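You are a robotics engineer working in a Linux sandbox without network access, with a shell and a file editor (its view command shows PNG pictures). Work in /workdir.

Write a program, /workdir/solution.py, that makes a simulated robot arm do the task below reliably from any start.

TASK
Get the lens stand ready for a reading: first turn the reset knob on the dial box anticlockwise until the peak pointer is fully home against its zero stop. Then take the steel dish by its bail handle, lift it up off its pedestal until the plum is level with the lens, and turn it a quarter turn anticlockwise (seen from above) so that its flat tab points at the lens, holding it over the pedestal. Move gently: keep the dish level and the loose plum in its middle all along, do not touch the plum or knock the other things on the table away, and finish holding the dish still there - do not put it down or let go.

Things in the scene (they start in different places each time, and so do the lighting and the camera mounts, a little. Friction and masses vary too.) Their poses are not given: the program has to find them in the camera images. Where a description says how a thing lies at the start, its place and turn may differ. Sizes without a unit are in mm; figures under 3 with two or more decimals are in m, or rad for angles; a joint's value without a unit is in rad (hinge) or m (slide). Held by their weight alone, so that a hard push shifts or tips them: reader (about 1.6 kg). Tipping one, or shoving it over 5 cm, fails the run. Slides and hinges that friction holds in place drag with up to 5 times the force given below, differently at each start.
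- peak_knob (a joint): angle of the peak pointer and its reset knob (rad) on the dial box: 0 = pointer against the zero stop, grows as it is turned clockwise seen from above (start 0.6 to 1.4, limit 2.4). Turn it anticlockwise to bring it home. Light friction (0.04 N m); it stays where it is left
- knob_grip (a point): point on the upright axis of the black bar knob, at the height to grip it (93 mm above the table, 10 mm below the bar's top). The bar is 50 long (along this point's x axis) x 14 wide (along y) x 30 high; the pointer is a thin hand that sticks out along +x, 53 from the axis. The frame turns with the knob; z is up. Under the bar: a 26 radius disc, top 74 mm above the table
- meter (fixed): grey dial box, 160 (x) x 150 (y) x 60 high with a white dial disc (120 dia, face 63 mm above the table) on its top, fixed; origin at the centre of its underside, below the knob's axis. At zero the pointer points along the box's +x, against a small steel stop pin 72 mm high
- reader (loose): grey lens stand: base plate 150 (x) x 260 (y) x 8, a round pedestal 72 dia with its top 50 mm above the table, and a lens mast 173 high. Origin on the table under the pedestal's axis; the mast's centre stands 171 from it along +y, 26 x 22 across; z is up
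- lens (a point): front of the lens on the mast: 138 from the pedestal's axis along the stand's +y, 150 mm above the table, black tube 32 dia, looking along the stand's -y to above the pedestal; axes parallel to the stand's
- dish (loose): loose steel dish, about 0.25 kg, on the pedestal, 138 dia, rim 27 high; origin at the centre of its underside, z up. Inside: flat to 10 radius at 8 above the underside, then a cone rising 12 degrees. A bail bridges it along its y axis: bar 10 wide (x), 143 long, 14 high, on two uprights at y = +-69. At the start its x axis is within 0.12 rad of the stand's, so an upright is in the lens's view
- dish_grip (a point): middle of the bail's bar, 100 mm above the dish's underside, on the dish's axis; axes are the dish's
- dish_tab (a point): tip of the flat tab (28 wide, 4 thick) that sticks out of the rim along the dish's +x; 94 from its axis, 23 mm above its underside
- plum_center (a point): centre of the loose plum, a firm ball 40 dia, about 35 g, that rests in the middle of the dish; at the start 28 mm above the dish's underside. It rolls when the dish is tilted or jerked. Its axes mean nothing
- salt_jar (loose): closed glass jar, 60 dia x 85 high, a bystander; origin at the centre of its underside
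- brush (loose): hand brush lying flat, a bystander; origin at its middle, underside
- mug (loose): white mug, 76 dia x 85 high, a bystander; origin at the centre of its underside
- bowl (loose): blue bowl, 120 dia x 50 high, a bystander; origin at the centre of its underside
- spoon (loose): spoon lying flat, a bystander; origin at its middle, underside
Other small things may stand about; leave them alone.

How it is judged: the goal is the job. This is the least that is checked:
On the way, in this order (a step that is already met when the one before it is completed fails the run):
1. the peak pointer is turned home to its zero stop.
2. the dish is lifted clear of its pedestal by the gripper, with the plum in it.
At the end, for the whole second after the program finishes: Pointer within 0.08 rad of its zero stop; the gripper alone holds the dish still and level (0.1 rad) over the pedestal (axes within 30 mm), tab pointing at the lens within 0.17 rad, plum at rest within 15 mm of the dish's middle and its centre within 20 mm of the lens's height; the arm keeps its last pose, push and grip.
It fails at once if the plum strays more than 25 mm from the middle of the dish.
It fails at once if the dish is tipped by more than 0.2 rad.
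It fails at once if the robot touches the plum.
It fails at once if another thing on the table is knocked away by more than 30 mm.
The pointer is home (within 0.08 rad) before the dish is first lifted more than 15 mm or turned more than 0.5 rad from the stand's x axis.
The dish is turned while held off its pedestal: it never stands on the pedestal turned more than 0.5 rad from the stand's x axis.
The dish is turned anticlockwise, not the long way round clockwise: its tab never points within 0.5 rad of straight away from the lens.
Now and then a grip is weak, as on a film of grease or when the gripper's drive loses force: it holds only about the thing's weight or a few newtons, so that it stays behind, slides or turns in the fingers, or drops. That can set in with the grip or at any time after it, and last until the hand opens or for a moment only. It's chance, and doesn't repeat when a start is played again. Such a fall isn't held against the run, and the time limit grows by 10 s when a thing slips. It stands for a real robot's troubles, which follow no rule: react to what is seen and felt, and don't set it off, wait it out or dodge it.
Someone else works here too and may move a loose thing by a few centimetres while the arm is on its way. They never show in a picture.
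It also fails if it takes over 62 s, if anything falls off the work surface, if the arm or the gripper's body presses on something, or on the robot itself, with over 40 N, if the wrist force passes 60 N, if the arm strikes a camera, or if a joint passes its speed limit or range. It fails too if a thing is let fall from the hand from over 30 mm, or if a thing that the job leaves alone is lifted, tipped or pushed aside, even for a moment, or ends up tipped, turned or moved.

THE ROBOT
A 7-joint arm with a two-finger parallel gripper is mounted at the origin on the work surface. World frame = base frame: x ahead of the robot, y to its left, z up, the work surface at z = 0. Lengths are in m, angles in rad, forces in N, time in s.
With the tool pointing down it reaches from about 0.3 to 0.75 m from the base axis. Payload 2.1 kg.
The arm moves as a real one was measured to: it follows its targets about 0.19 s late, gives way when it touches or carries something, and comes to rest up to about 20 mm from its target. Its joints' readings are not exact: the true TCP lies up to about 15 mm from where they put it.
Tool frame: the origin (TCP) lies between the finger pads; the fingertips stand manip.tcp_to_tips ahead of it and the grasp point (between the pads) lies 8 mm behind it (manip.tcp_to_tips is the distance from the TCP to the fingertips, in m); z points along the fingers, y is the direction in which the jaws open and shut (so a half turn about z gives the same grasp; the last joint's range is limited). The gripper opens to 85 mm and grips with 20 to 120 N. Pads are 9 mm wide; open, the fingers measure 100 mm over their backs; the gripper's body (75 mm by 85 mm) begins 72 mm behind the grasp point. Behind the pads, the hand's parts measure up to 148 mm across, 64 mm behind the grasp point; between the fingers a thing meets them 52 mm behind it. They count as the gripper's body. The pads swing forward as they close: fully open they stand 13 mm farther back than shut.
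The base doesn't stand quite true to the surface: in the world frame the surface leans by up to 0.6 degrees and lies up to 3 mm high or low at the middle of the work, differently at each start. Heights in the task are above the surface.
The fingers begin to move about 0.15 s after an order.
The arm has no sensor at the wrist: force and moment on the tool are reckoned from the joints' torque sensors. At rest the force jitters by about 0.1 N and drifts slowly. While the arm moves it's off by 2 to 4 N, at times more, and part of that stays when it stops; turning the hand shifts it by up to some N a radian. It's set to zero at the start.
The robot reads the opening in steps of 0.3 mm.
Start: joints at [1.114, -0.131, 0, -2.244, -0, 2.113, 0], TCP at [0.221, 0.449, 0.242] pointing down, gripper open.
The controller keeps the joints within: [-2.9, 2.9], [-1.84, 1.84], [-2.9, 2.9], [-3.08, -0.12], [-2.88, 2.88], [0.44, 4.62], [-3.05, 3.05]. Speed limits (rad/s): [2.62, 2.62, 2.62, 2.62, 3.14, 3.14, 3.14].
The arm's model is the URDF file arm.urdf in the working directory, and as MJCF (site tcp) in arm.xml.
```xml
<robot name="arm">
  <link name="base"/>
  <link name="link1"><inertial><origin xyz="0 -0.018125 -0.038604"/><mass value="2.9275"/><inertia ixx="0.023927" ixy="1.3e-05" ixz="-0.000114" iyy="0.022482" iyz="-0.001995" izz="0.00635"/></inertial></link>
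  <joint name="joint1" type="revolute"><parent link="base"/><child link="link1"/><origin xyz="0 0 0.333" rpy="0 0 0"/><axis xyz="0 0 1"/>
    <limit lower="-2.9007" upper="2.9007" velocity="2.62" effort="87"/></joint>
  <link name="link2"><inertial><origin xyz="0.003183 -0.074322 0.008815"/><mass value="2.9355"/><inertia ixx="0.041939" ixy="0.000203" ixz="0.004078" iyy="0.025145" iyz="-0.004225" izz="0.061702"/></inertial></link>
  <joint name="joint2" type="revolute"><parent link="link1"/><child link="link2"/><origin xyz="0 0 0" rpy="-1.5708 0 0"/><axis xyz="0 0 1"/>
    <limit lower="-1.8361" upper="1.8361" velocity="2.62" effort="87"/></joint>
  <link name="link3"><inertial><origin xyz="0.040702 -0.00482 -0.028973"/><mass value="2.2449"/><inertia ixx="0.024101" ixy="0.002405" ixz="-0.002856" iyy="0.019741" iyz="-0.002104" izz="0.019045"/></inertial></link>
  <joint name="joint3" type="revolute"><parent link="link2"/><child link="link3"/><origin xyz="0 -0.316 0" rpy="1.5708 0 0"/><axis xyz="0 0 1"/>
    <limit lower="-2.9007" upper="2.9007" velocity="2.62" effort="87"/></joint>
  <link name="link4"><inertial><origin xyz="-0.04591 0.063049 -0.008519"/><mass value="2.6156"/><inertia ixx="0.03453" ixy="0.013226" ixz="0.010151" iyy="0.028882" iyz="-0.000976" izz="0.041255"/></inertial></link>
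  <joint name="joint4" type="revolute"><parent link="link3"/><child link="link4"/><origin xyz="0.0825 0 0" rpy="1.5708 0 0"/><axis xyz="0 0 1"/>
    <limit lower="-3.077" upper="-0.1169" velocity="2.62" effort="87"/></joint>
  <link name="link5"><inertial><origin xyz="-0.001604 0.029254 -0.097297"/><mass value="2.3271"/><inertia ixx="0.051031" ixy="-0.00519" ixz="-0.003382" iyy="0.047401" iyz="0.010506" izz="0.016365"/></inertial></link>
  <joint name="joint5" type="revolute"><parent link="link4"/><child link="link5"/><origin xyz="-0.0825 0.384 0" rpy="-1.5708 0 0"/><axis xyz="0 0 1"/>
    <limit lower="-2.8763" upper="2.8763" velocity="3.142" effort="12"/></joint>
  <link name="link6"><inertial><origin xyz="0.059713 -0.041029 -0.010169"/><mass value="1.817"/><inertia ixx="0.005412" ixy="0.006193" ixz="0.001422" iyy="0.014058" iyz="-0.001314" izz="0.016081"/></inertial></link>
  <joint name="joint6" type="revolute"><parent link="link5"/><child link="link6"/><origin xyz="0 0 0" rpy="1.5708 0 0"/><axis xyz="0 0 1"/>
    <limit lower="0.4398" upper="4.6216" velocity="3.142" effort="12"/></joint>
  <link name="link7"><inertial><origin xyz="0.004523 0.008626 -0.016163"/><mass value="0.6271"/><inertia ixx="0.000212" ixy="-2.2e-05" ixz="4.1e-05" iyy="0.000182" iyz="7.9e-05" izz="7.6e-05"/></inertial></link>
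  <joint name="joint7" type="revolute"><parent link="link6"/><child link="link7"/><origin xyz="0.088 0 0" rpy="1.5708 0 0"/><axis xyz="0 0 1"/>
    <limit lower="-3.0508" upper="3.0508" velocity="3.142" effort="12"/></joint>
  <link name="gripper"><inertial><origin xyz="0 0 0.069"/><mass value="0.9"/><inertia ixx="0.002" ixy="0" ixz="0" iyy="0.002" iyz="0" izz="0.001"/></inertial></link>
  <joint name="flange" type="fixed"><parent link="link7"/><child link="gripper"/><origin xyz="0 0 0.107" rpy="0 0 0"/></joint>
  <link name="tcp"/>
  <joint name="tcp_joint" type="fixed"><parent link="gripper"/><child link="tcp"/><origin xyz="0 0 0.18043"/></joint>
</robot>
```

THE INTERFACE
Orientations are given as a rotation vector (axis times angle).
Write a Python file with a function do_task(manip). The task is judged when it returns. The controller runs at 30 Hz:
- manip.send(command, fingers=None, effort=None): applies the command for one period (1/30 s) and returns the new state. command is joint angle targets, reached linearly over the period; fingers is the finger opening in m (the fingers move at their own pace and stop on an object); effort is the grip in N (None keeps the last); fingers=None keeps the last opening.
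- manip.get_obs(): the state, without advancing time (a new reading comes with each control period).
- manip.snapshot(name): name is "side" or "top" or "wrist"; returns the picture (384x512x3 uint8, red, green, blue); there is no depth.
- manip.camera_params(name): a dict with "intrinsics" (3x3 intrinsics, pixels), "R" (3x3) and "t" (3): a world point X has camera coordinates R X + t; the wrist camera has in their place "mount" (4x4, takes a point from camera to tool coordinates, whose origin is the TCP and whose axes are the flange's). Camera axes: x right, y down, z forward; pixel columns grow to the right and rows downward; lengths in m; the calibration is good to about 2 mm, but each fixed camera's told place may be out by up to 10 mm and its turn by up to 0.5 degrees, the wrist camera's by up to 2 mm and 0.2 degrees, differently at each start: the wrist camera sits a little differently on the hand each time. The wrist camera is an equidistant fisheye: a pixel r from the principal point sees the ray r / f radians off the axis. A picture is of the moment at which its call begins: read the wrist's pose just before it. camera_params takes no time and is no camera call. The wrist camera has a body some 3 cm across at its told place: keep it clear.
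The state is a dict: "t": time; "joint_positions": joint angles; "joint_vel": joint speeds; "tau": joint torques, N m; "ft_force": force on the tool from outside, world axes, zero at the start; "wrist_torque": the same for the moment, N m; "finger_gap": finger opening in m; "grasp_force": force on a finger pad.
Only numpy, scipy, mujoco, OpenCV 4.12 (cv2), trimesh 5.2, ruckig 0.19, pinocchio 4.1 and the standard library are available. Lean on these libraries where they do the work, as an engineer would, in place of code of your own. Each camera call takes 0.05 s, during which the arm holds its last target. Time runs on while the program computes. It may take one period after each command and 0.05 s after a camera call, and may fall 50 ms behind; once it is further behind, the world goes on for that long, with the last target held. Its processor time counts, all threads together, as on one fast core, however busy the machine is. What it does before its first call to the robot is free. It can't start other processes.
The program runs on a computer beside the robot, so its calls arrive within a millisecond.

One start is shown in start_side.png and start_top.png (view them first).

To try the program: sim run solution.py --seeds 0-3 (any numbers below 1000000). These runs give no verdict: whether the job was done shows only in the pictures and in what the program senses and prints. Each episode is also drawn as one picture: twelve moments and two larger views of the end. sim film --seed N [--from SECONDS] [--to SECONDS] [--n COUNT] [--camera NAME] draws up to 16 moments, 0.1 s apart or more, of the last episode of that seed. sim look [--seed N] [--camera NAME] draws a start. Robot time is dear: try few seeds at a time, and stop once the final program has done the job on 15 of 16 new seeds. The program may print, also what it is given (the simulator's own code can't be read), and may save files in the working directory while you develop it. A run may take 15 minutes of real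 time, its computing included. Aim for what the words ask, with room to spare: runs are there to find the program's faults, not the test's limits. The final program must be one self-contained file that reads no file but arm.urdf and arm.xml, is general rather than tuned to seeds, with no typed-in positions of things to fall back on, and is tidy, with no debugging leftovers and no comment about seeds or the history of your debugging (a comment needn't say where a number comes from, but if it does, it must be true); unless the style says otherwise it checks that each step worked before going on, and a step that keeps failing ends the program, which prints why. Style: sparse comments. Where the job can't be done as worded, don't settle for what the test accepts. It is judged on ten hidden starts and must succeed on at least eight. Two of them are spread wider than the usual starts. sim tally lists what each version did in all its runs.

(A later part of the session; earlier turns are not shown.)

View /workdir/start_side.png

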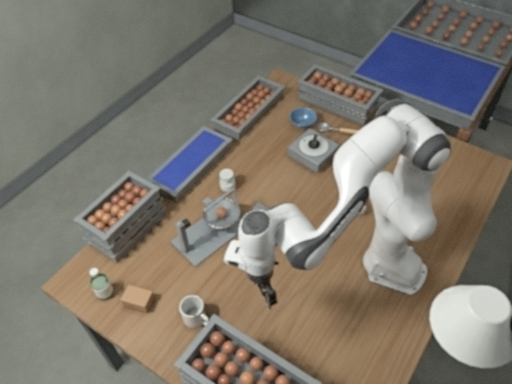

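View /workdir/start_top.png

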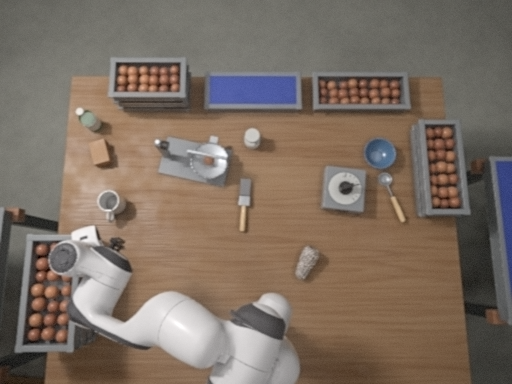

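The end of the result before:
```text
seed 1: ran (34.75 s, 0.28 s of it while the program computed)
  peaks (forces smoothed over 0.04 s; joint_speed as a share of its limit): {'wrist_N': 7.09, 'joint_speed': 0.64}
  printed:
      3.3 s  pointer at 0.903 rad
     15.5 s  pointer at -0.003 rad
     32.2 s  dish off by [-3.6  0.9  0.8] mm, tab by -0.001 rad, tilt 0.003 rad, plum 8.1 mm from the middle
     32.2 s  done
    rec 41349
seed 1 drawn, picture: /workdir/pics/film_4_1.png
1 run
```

```bash
cd /workdir; python -c "
exec(open('dev/show.py').read())
d=load(41349);track(d,3,35,9);hold(d)"
```

View /workdir/pics/film_4_1.png

```text
3.17 [ 0.6116 -0.1943  0.23   -0.7177] [8.6 0.  2.5] [0.005 0.001] -0.008 [-5.2  3.4 -1.7] -0.22 85.4 0
3.52 [ 0.6096 -0.1919  0.2282 -0.7377] [ 5.8 -1.5  3.1] [-0.001  0.003] 0.011 [-3.4  3.4 -0.5] -0.12 79.5 0
3.82 [ 0.5909 -0.1703  0.2114 -0.9242] [ 10.5 -14.7  14.8] [ 0.004 -0.   ] 0.134 [-3.7  3.2 -1.2] -0.14 49.9 0
4.12 [ 0.5778 -0.1552  0.1997 -1.055 ] [ 5.9 -3.8  7.2] [0.001 0.   ] 0.076 [-3.5  3.4 -0.6] -0.21 49.9 0
4.42 [ 0.5775 -0.1549  0.1975 -1.0577] [-4.9  1.5  2.3] [-0.  0.] 0.003 [-4.7  3.7 -1.1] -0.30 49.9 0
4.72 [ 0.5774 -0.1549  0.1701 -1.0577] [-4.3 -0.2 24.9] [ 0.002 -0.001] -0.001 [-5.4  3.6  0.7] -0.39 49.9 0
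5.02 [ 0.5774 -0.1549  0.1379 -1.0577] [-2.3 -0.3 18.2] [-0.    -0.001] -0.001 [-3.9  2.4  1.7] -0.27 49.9 0
5.32 [ 0.5773 -0.1549  0.1335 -1.0577] [-1.1 -0.6 -3.5] [-0.006  0.001] -0.001 [-3.9  4.2  1.9] -0.27 49.9 0
5.62 [ 0.5773 -0.1549  0.1335 -1.0577] [-0.2 -0.6 -3.3] [-0.003 -0.   ] -0.000 [-4.5  4.   2.3] -0.32 49.9 0
5.92 [ 0.5773 -0.1549  0.1335 -1.0577] [-0.  -0.6 -2.8] [-0.002 -0.   ] -0.000 [-4.8  3.9  1.9] -0.32 49.9 0
6.27 [ 0.5777 -0.1535  0.1234 -1.0577] [ 0.  -2.   8.5] [ 0.    -0.001] -0.000 [-5.3  4.   1.3] -0.36 49.9 0
6.57 [ 0.5788 -0.1498  0.0982 -1.0577] [-1.4 -2.6 23.3] [ 0.004 -0.002] -0.000 [-3.6  4.1  2.4] -0.22 49.9 0
6.87 [ 0.5789 -0.1493  0.0948 -1.0577] [-2.1  0.4 -2.1] [-0.003 -0.   ] 0.000 [-3.5  4.3  0.9] -0.23 49.9 0
7.17 [ 0.5789 -0.1493  0.0948 -1.0577] [-1.1  0.2 -3.8] [-0.002 -0.   ] 0.000 [-3.7  3.8  0.9] -0.25 49.9 0
7.47 [ 0.5789 -0.1493  0.0948 -1.0577] [ 0.2 -0.1 -2.7] [ 0.001 -0.001] 0.000 [-4.5  3.5  0.5] -0.31 49.9 0
7.77 [ 0.5789 -0.1493  0.0948 -1.0577] [ 0.7 -0.  -1.6] [ 0.003 -0.001] 0.000 [-4.2  3.6  0.5] -0.30 49.9 0
8.07 [ 0.5789 -0.1493  0.0948 -1.0577] [ 0.9 -0.  -1.1] [ 0.004 -0.002] 0.000 [-4.   3.4  0.4] -0.28 43.0 0
8.37 [ 0.5789 -0.1493  0.0948 -1.0577] [ 0.9 -0.  -1.1] [ 0.004 -0.002] 0.000 [-4.2  3.3  0.5] -0.27 22.5 0
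8.67 [ 0.5789 -0.1493  0.0948 -1.0577] [ 1.2  0.1 -0.9] [ 0.004 -0.002] 0.000 [-0.9  3.8 -2.6] -0.34 14.0 2
8.97 [ 0.5789 -0.1493  0.0948 -1.0576] [ 1.5  0.2 -0.5] [ 0.005 -0.002] -0.001 [-5.6  3.1  0.1] -0.32 10.8 80
9.27 [ 0.5789 -0.1493  0.0948 -0.971 ] [ 1.5  0.2 -0.5] [ 0.005 -0.002] -0.079 [-5.5  3.4 -0.1] -0.36 10.8 80
9.57 [ 0.5789 -0.1493  0.0948 -0.6577] [ 1.5  0.4 -0.5] [ 0.005 -0.002] -0.214 [-0.8  2.2 -3.5] -0.35 10.8 79
9.87 [ 0.5789 -0.1493  0.0948 -0.3282] [ 2.   0.8 -0.5] [ 0.006 -0.002] -0.208 [-1.   1.1 -5.3] -0.37 10.8 79
10.17 [ 0.5789 -0.1493  0.0948 -0.2152] [ 2.3  1.3 -0.5] [ 0.007 -0.002] -0.067 [ 0.6  0.2 -5. ] -0.27 10.8 79
10.47 [ 0.5789 -0.1493  0.0948 -0.1954] [ 2.3  1.4 -0.5] [ 0.007 -0.002] -0.031 [ 1.  -0.2 -5.3] -0.24 10.8 79
10.77 [ 0.5789 -0.1493  0.0948 -0.1414] [ 2.4  1.5 -0.5] [ 0.007 -0.002] -0.043 [ 1.3 -0.3 -5.6] -0.23 10.8 79
11.07 [ 0.5789 -0.1493  0.0948 -0.0874] [ 2.4  1.6 -0.5] [ 0.007 -0.001] -0.044 [ 2.   0.3 -5.6] -0.24 10.8 79
11.37 [ 0.5789 -0.1493  0.0948 -0.0393] [ 2.4  1.6 -0.5] [ 0.007 -0.001] -0.056 [ 1.6  0.3 -4.9] -0.87 10.8 82
11.67 [ 0.5789 -0.1493  0.0948 -0.0823] [ 2.4  1.7 -0.5] [ 0.007 -0.001] -0.008 [ 1.5 -0.3 -4.8] -0.94 10.8 83
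11.97 [ 0.5789 -0.1493  0.0948 -0.0874] [ 2.4  1.6 -0.5] [ 0.007 -0.001] -0.019 [ 1.5 -0.6 -5.3] -0.68 10.8 81
12.27 [ 0.5789 -0.1493  0.0948 -0.0874] [ 2.5  1.9 -0.6] [ 0.007 -0.001] -0.019 [-2.2 -1.1 -0.6] -0.15 24.8 0
12.57 [ 0.5789 -0.1493  0.0968 -0.0874] [ 2.5  1.9 -2.5] [ 0.007 -0.001] -0.019 [-2.1 -0.9 -0.4] -0.16 49.9 0
12.87 [ 0.5789 -0.1493  0.1248 -0.0874] [  2.    2.  -18.7] [0. 0.] -0.015 [-2.6  0.4 -1.8] -0.05 49.9 0
13.17 [ 0.5789 -0.1493  0.1696 -0.0874] [  3.6   1.6 -25.8] [ 0.001 -0.   ] -0.007 [-3.  -0.2 -1.1] -0.13 49.9 0
13.47 [ 0.5789 -0.1493  0.198  -0.0874] [  0.6   1.5 -10.4] [ 0.004 -0.001] -0.004 [-2.   1.2  0.4] 0.03 49.9 0
13.77 [ 0.5797 -0.1497  0.2003 -0.0874] [-1.4  1.5  3. ] [ 0.005 -0.001] -0.002 [-1.9  1.2 -1.3] 0.02 49.9 0
14.07 [ 0.618  -0.1669  0.2155 -0.0874] [-34.9  13.5 -11.4] [-0.002  0.001] 0.013 [-4.4  2.5 -0.9] 0.04 49.9 0
14.37 [ 0.6542 -0.1831  0.2298 -0.0874] [-26.4   5.9  -4.2] [ 0.001 -0.   ] 0.011 [-4.6  0.9  0.3] -0.06 49.9 0
14.67 [ 0.6548 -0.1834  0.23   -0.0874] [ 2.3 -2.8 -8. ] [-0.006  0.002] 0.010 [-3.5  1.5 -0.4] -0.00 49.9 0
14.97 [ 0.6548 -0.1834  0.23   -0.0874] [ 5.7 -3.8 -4.6] [-0.003  0.001] 0.010 [-3.7  1.7 -0.7] 0.02 49.9 0
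15.27 [ 0.6548 -0.1834  0.23   -0.0874] [ 5.6 -3.8 -1.4] [0.    0.001] 0.010 [-3.5  1.2 -1.5] -0.02 49.9 0
15.62 [ 0.6546 -0.1831  0.2302 -0.0881] [ 5.8 -3.5  0.6] [0.002 0.   ] 0.012 [-3.2  0.5 -1.7] -0.06 49.9 0
15.92 [ 0.6357 -0.1477  0.2366 -0.1991] [ 14.  -28.3  -3.9] [-0.003  0.002] 0.080 [-3.5 -0.5 -1.5] -0.10 70.1 0
16.22 [ 0.6118 -0.0385  0.2431 -0.5424] [ 18.2 -72.2  -1.1] [0.001 0.   ] 0.226 [-3.4 -1.7  1. ] -0.17 70.1 0
16.52 [ 0.5879  0.0882  0.2497 -0.9303] [ 13.  -70.7  -1.8] [0.001 0.   ] 0.252 [-4.2  1.7  0.5] -0.23 70.1 0
16.82 [ 0.564   0.1688  0.2562 -1.1877] [  9.1 -39.4  -1.7] [0.003 0.001] 0.149 [-4.9  2.4 -0.1] -0.36 70.1 0
17.12 [ 0.555   0.18    0.26   -1.2217] [ 2.6 -2.  -2.7] [0.006 0.002] 0.014 [-4.2  3.5 -0.1] -0.32 70.1 0
17.57 [ 0.5558  0.179   0.2567 -1.2219] [-1.4 -4.2  4.3] [0.005 0.001] -0.009 [-3.9  4.7  0.1] -0.34 70.1 0
17.87 [ 0.5638  0.1696  0.2251 -1.2231] [-10.5   3.3  24.7] [-0.005 -0.002] -0.007 [-4.3  5.3  2.6] -0.34 70.1 0
18.17 [ 0.5735  0.158   0.1863 -1.2247] [-7.5  3.8 22.1] [-0.002 -0.001] -0.004 [-4.5  3.   1.9] -0.38 70.1 0
18.47 [ 0.5758  0.1553  0.1773 -1.225 ] [-1.2 -1.8 -2.3] [-0.007 -0.003] -0.003 [-5.   2.6  1.2] -0.43 70.1 0
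18.77 [ 0.5758  0.1553  0.1773 -1.225 ] [ 0.2 -1.5 -3.4] [-0.004 -0.002] -0.002 [-5.2  2.8  1.2] -0.44 70.1 0
19.07 [ 0.5758  0.1553  0.1773 -1.225 ] [ 0.2 -0.7 -3.1] [-0.003 -0.001] -0.001 [-5.1  2.   0.8] -0.42 70.1 0
19.42 [ 0.5756  0.1555  0.1722 -1.2234] [ 0.8 -0.5  3.7] [-0.    -0.001] -0.002 [-4.5  1.9  0.1] -0.37 70.1 0
19.72 [ 0.5745  0.1563  0.1462 -1.2153] [ 1.1 -0.8 24.1] [0.004 0.001] -0.006 [-5.   2.3  1.9] -0.41 70.1 0
20.02 [ 0.5742  0.1565  0.1385 -1.2129] [-1.5 -0.8  2.3] [-0.002 -0.   ] -0.001 [-4.4  2.4  0.2] -0.35 70.1 0
20.32 [ 0.5742  0.1565  0.1385 -1.2129] [-0.7 -0.5 -3.5] [-0.002 -0.   ] -0.000 [-4.9  2.6  0.2] -0.40 70.1 0
20.62 [ 0.5742  0.1565  0.1385 -1.2129] [-0.6 -0.5 -3.3] [-0.002 -0.   ] -0.000 [-4.9  2.3  0. ] -0.41 70.1 0
20.92 [ 0.5742  0.1565  0.1385 -1.2129] [ 0.  -0.3 -1.7] [0.001 0.001] -0.000 [-5.3  2.  -0.8] -0.41 70.1 0
21.27 [ 0.5742  0.1565  0.1385 -1.2129] [ 0.3 -0.2 -1.1] [0.002 0.001] -0.000 [-4.8  1.8 -1. ] -0.40 68.8 0
21.57 [ 0.5742  0.1565  0.1385 -1.2129] [ 0.3 -0.2 -1.1] [0.002 0.001] -0.000 [-5.   1.8 -0.9] -0.40 24.1 0
21.87 [ 0.5742  0.1565  0.1385 -1.2129] [ 0.3 -0.2 -1.1] [0.002 0.001] -0.000 [-5.   1.8 -0.7] -0.40 12.1 0
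22.17 [ 0.5742  0.1565  0.1385 -1.2129] [ 0.4 -0.1 -0.9] [0.003 0.001] -0.000 [-5.1  1.7 -1.3] -0.40 7.5 79
22.62 [ 0.5744  0.1565  0.1395 -1.2129] [ 0.1 -0.1 -1.8] [0.003 0.001] 0.000 [-5.2  1.8 -1.4] -0.40 7.5 79
23.07 [ 0.5748  0.1564  0.1463 -1.2129] [ 1.1  0.4 -4.3] [-0.  0.] 0.000 [-5.3  3.3 -3.5] -0.43 7.5 79
23.52 [ 0.5751  0.1563  0.1596 -1.2129] [ 1.   0.6 -6.3] [0. 0.] 0.000 [-3.9  3.5 -3.8] -0.32 7.5 79
23.97 [ 0.5755  0.1562  0.1746 -1.2129] [ 0.4  0.6 -5.8] [0.001 0.   ] 0.000 [-3.3  3.7 -4.1] -0.27 7.5 79
24.42 [ 0.5758  0.1561  0.1895 -1.2129] [-0.1  0.7 -6.3] [0. 0.] 0.000 [-4.7  3.9 -4. ] -0.38 7.5 79
24.87 [ 0.5762  0.156   0.2012 -1.2129] [-0.3  0.8 -3.9] [0.001 0.   ] 0.001 [-4.2  3.5 -3.6] -0.33 7.5 79
25.32 [ 0.5765  0.1559  0.2059 -1.2129] [-0.3  1.  -1.1] [0.001 0.   ] 0.001 [-3.6  4.2 -3.4] -0.29 7.5 79
25.77 [ 0.5767  0.1558  0.2062 -1.2128] [-0.3  1.  -0. ] [0. 0.] 0.001 [-3.6  4.2 -3.6] -0.29 7.5 79
26.22 [ 0.5768  0.156   0.2063 -1.1884] [-0.4  0.9 -0. ] [0. 0.] -0.016 [-3.7  4.2 -3.9] -0.31 7.5 79
26.67 [ 0.5769  0.1562  0.2064 -1.0894] [-0.4  0.7  0.1] [0. 0.] -0.051 [-3.6  3.2 -3.8] -0.26 7.5 79
27.12 [ 0.5769  0.1564  0.2065 -0.9128] [-0.3  0.4  0.2] [0.001 0.   ] -0.084 [-3.7  2.4 -4.1] -0.25 7.5 79
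27.57 [ 0.577   0.1565  0.2066 -0.7035] [-0.2  0.1  0.3] [0.001 0.   ] -0.092 [-4.7  2.2 -4.8] -0.26 7.5 79
28.02 [ 0.5771  0.1567  0.2067 -0.4935] [-0.2 -0.1  0.4] [0.001 0.   ] -0.091 [-3.8  2.2 -3.7] -0.12 7.5 79
28.47 [ 0.5772  0.1569  0.2068 -0.2835] [-0.2 -0.3  0.5] [0.001 0.   ] -0.091 [-2.6  0.4 -3.9] -0.11 7.5 79
28.92 [ 0.5773  0.1571  0.2069 -0.0735] [-0.3 -0.5  0.5] [0.001 0.   ] -0.091 [-2.5  1.  -5.4] -0.01 7.5 79
29.37 [0.5774 0.1573 0.207  0.1341] [-0.3 -0.7  0.6] [0.001 0.   ] -0.089 [-2.5  1.4 -4.4] 0.05 7.5 79
29.82 [0.5774 0.1574 0.2071 0.2973] [-0.4 -0.8  0.6] [0. 0.] -0.063 [-2.2  0.2 -4.3] 0.01 7.5 79
30.27 [0.5775 0.1576 0.2072 0.3807] [-0.5 -1.   0.6] [0. 0.] -0.027 [-2.   0.8 -4.2] 0.08 7.5 79
30.72 [0.5776 0.1578 0.2073 0.3954] [-0.6 -0.8  0.7] [0. 0.] -0.001 [-1.5  1.5 -4.2] 0.13 7.5 79
31.17 [0.5776 0.1578 0.2073 0.3954] [-0.4 -0.3  0.4] [ 0. -0.] 0.001 [-1.5  1.2 -3.9] 0.11 7.5 79
31.62 [0.5776 0.1578 0.2073 0.3954] [-0.2 -0.3  0.3] [ 0. -0.] 0.001 [-1.7  1.1 -3.8] 0.10 7.5 79
32.07 [0.5776 0.1578 0.2073 0.3954] [-0.2 -0.3  0.3] [ 0. -0.] 0.001 [-1.7  1.  -3.7] 0.10 7.5 79
32.52 [0.5776 0.1578 0.2073 0.3954] [-0.2 -0.3  0.3] [ 0. -0.] 0.001 [-1.9  1.1 -3.7] 0.10 7.5 79
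32.97 [0.5776 0.1578 0.2073 0.3954] [-0.2 -0.3  0.3] [ 0. -0.] 0.001 [-1.8  1.  -3.6] 0.10 7.5 79
22.35 q0.56 s1.0 [-1.4 -0.1 89.1] [-0.    -0.002  1.571] [0.5744 0.1579 0.0486] 0.004 [ 1.5 -1. ]
22.50 q0.56 s1.6 [-1.1 -0.3 89.5] [-0.    -0.002  1.574] [0.5746 0.1576 0.0482] 0.004 [ 1.5 -1. ]
22.65 q0.56 s1.6 [-1.2 -0.3 89.6] [-0.    -0.002  1.572] [0.5746 0.1577 0.0481] 0.005 [ 1.5 -1. ]
22.80 q0.56 s1.7 [-1.1 -0.3 89.6] [-0.    -0.002  1.573] [0.5748 0.1576 0.0482] 0.005 [ 1.5 -1. ]
22.95 q0.57 s1.6 [-1.  -0.2 89.5] [-0.    -0.002  1.573] [0.5749 0.1576 0.0496] 0.003 [ 1.5 -1.1]
23.10 q0.57 s1.7 [-0.9 -0.2 89.6] [-0.    -0.002  1.574] [0.5761 0.1578 0.0534] 0.002 [ 1.5 -1.1]
23.25 q0.57 s1.9 [-0.8 -0.3 89.6] [-0.    -0.002  1.575] [0.5772 0.158  0.0576] 0.003 [ 1.5 -1. ]
23.40 q0.57 s1.6 [-0.9 -0.3 89.5] [-0.    -0.002  1.574] [0.5767 0.158  0.061 ] 0.003 [ 2.  -1.1]
23.55 q0.57 s1.4 [-1.2 -0.2 89.3] [-0.    -0.002  1.572] [0.5758 0.158  0.0649] 0.002 [ 2. -1.]
23.70 q0.58 s1.1 [-1.4 -0.1 89.1] [-0.001 -0.002  1.57 ] [0.5756 0.1581 0.07  ] 0.002 [ 2.  -1.1]
23.85 q0.58 s0.4 [-1.6 -0.  88.5] [-0.001 -0.002  1.569] [0.5755 0.1584 0.0761] 0.002 [ 1.5 -1.1]
24.00 q0.58 s0.3 [-1.7  0.  88.4] [-0.001 -0.001  1.569] [0.5754 0.1584 0.0814] 0.002 [ 1.5 -1.1]
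24.15 q0.58 s0.4 [-1.5 -0.  88.5] [-0.001 -0.002  1.57 ] [0.5753 0.1582 0.0862] 0.002 [ 1.5 -1.1]
24.30 q0.58 s0.4 [-1.5 -0.  88.5] [-0.001 -0.002  1.57 ] [0.5753 0.1582 0.0909] 0.002 [ 1.5 -1.1]
24.45 q0.58 s0.5 [-1.6 -0.  88.5] [-0.001 -0.002  1.569] [0.5754 0.1582 0.0958] 0.002 [ 2.  -1.1]
24.60 q0.59 s0.4 [-1.6 -0.1 88.4] [-0.001 -0.002  1.57 ] [0.5754 0.1583 0.1009] 0.002 [ 1.5 -1.1]
24.75 q0.58 s0.4 [-1.6  0.  88.4] [-0.001 -0.001  1.569] [0.5754 0.1583 0.1056] 0.002 [ 1.5 -1.1]
24.90 q0.59 s0.6 [-1.4 -0.1 88.6] [-0.001 -0.002  1.57 ] [0.5756 0.1582 0.1095] 0.002 [ 2.  -1.1]
25.05 q0.59 s0.6 [-1.5 -0.1 88.6] [-0.001 -0.002  1.57 ] [0.5756 0.1582 0.1126] 0.002 [ 1.5 -1. ]
25.20 q0.59 s0.6 [-1.5 -0.  88.7] [-0.001 -0.002  1.569] [0.5757 0.1583 0.1149] 0.002 [ 1.5 -1.1]
25.35 q0.59 s1.1 [-1.2 -0.1 89. ] [-0.001 -0.002  1.572] [0.576  0.1581 0.116 ] 0.002 [ 1.5 -1.1]
25.50 q0.59 s1.3 [-1.1 -0.2 89.2] [-0.    -0.002  1.572] [0.5762 0.158  0.1167] 0.002 [ 1.5 -1.1]
25.65 q0.59 s1.2 [-1.3 -0.2 89.2] [-0.    -0.002  1.57 ] [0.5762 0.1582 0.117 ] 0.002 [ 1.5 -1.1]
25.80 q0.59 s1.4 [-1.1 -0.2 89.3] [-0.    -0.002  1.573] [0.5763 0.158  0.1169] 0.002 [ 2.  -1.1]
25.95 q0.59 s1.2 [-1.2 -0.2 89.1] [-0.001 -0.002  1.573] [0.5761 0.158  0.1171] 0.002 [ 1.5 -1.1]
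26.10 q0.59 s1.0 [-1.3 -0.1 89. ] [-0.001 -0.002  1.572] [0.5761 0.1581 0.1172] 0.002 [ 1.5 -1.1]
26.25 q0.59 s1.1 [-1.2 -0.1 89. ] [-0.001 -0.002  1.573] [0.5761 0.158  0.1173] 0.002 [ 1.5 -1.1]
26.40 q0.59 s1.0 [-1.2 -0.1 88.9] [-0.001 -0.002  1.572] [0.5761 0.1581 0.1175] 0.002 [ 1.5 -1. ]
26.55 q0.59 s0.9 [-1.4 -0.1 88.9] [-0.001 -0.002  1.57 ] [0.576  0.1582 0.1176] 0.002 [ 2. -1.]
26.70 q0.59 s0.7 [-1.5 -0.  88.7] [-0.001 -0.002  1.57 ] [0.5759 0.1582 0.1178] 0.002 [ 1.5 -1. ]
26.85 q0.59 s1.5 [-1.  -0.2 89.4] [-0.001 -0.002  1.573] [0.5762 0.1578 0.1172] 0.002 [ 1.5 -1. ]
27.00 q0.58 s1.9 [-0.7 -0.2 89.7] [-0.001 -0.002  1.575] [0.5764 0.1576 0.1169] 0.002 [ 1.5 -1. ]
27.15 q0.58 s2.1 [-0.8 -0.2 90. ] [-0.    -0.002  1.574] [0.5764 0.1576 0.1168] 0.003 [ 1.5 -1. ]
27.30 q0.57 s2.6 [-0.3 -0.2 90.3] [-0.001 -0.002  1.578] [0.5768 0.1572 0.1166] 0.002 [ 2. -1.]
27.45 q0.56 s3.0 [ 0.1 -0.4 90.5] [-0.001 -0.002  1.583] [0.5772 0.1569 0.1164] 0.002 [ 2. -1.]
27.60 q0.56 s2.7 [-0.4 -0.4 90.4] [-0.001 -0.002  1.581] [0.5769 0.1572 0.1166] 0.003 [ 2. -1.]
27.75 q0.55 s2.6 [-0.3 -0.4 90.2] [-0.001 -0.002  1.583] [0.577  0.1571 0.1168] 0.003 [ 2. -1.]
27.90 q0.55 s2.3 [-0.5 -0.3 90. ] [-0.001 -0.002  1.584] [0.5768 0.1571 0.117 ] 0.003 [ 3.  -0.5]
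28.05 q0.53 s1.9 [-0.8 -0.2 89.7] [-0.001 -0.002  1.581] [0.5765 0.1572 0.1174] 0.003 [ 3.  -0.5]
28.20 q0.53 s1.2 [-1.3 -0.  89.2] [-0.001 -0.002  1.578] [0.5759 0.1573 0.1179] 0.003 [ 3.  -0.6]
28.35 q0.54 s1.0 [-1.3  0.  89. ] [-0.002 -0.002  1.579] [0.5759 0.1571 0.1183] 0.003 [ 3.  -0.5]
28.50 q0.54 s1.2 [-1.3  0.  89.1] [-0.001 -0.002  1.579] [0.5759 0.1571 0.1182] 0.003 [ 3.  -0.6]
28.65 q0.54 s1.0 [-1.4  0.  89. ] [-0.001 -0.002  1.578] [0.5757 0.157  0.1183] 0.003 [ 3.  -0.5]
28.80 q0.54 s0.4 [-2.   0.3 88. ] [-0.002 -0.001  1.573] [0.5751 0.1568 0.1194] 0.003 [ 3.  -0.5]
28.95 q0.54 s0.6 [-1.4  0.1 88.6] [-0.002 -0.001  1.576] [0.5757 0.1567 0.1189] 0.003 [ 3.  -0.5]
29.10 q0.52 s0.8 [-1.4  0.  88.8] [-0.001 -0.002  1.575] [0.5756 0.1567 0.1187] 0.003 [ 3.  -0.5]
29.25 q0.51 s0.4 [-2.   0.2 88. ] [-0.002 -0.001  1.571] [0.575  0.1564 0.1195] 0.003 [ 3.  -0.5]
29.40 q0.51 s0.4 [-2.   0.2 88.1] [-0.002 -0.001  1.571] [0.575  0.1563 0.1195] 0.003 [ 2.5 -0.2]
29.55 q0.49 s0.4 [-2.   0.2 88.3] [-0.002 -0.001  1.57 ] [0.5751 0.1561 0.1193] 0.003 [2.5 0. ]
29.70 q0.49 s0.5 [-2.1  0.2 88.4] [-0.002 -0.001  1.569] [0.5751 0.156  0.1192] 0.003 [1. 0.]
29.85 q0.49 s0.6 [-2.   0.2 88.6] [-0.002 -0.001  1.57 ] [0.5752 0.1559 0.1191] 0.003 [0.5 1. ]
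30.00 q0.51 s0.5 [-2.1  0.3 88.4] [-0.002 -0.001  1.569] [0.5751 0.1558 0.1194] 0.003 [-4.7  2.2]
30.15 q0.51 s0.5 [-2.   0.3 88.5] [-0.002 -0.001  1.57 ] [0.5752 0.1557 0.1193] 0.002 [-7.1  3.8]
30.30 q0.50 s0.5 [-1.9  0.3 88.5] [-0.002 -0.001  1.568] [0.5753 0.1557 0.1194] 0.002 [-6.4  3.8]
30.45 q0.49 s0.3 [-1.9  0.2 88.1] [-0.002 -0.001  1.567] [0.5754 0.1557 0.1197] 0.002 [-7.   4.2]
30.60 q0.48 s0.3 [-1.9  0.2 88.2] [-0.002 -0.001  1.568] [0.5754 0.1558 0.1197] 0.002 [-7.   4.2]
30.75 q0.48 s0.3 [-1.9  0.2 88.2] [-0.002 -0.001  1.568] [0.5753 0.1561 0.1198] 0.002 [-7.   4.2]
30.90 q0.48 s0.4 [-2.   0.2 88.3] [-0.002 -0.001  1.568] [0.5753 0.1564 0.1197] 0.002 [-7.   4.2]
31.05 q0.48 s0.3 [-1.9  0.2 88.2] [-0.002 -0.001  1.57 ] [0.5754 0.1565 0.1196] 0.002 [-7.   4.2]
31.20 q0.48 s0.4 [-2.1  0.2 88.2] [-0.002 -0.001  1.569] [0.5754 0.1565 0.1194] 0.002 [-7.   4.2]
31.35 q0.48 s0.4 [-1.7  0.3 87.9] [-0.001 -0.001  1.562] [0.5758 0.1565 0.1197] 0.002 [-7.   4.2]
31.50 q0.48 s0.3 [-2.   0.2 88.3] [-0.002 -0.001  1.57 ] [0.5756 0.1565 0.1193] 0.002 [-7.   4.2]
31.65 q0.48 s0.4 [-2.   0.2 88.3] [-0.002 -0.001  1.57 ] [0.5756 0.1565 0.1193] 0.002 [-7.   4.2]
31.80 q0.48 s0.4 [-1.9  0.2 88.3] [-0.002 -0.001  1.569] [0.5757 0.1566 0.1193] 0.002 [-7.   4.2]
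31.95 q0.48 s0.4 [-2.   0.2 88.3] [-0.002 -0.001  1.569] [0.5756 0.1565 0.1193] 0.002 [-7.   4.2]
32.10 q0.48 s0.4 [-2.   0.2 88.3] [-0.002 -0.001  1.569] [0.5756 0.1565 0.1193] 0.002 [-7.   4.2]
32.25 q0.48 s0.5 [-2.   0.2 88.4] [-0.002 -0.001  1.569] [0.5756 0.1565 0.1192] 0.002 [-7.   4.2]
```

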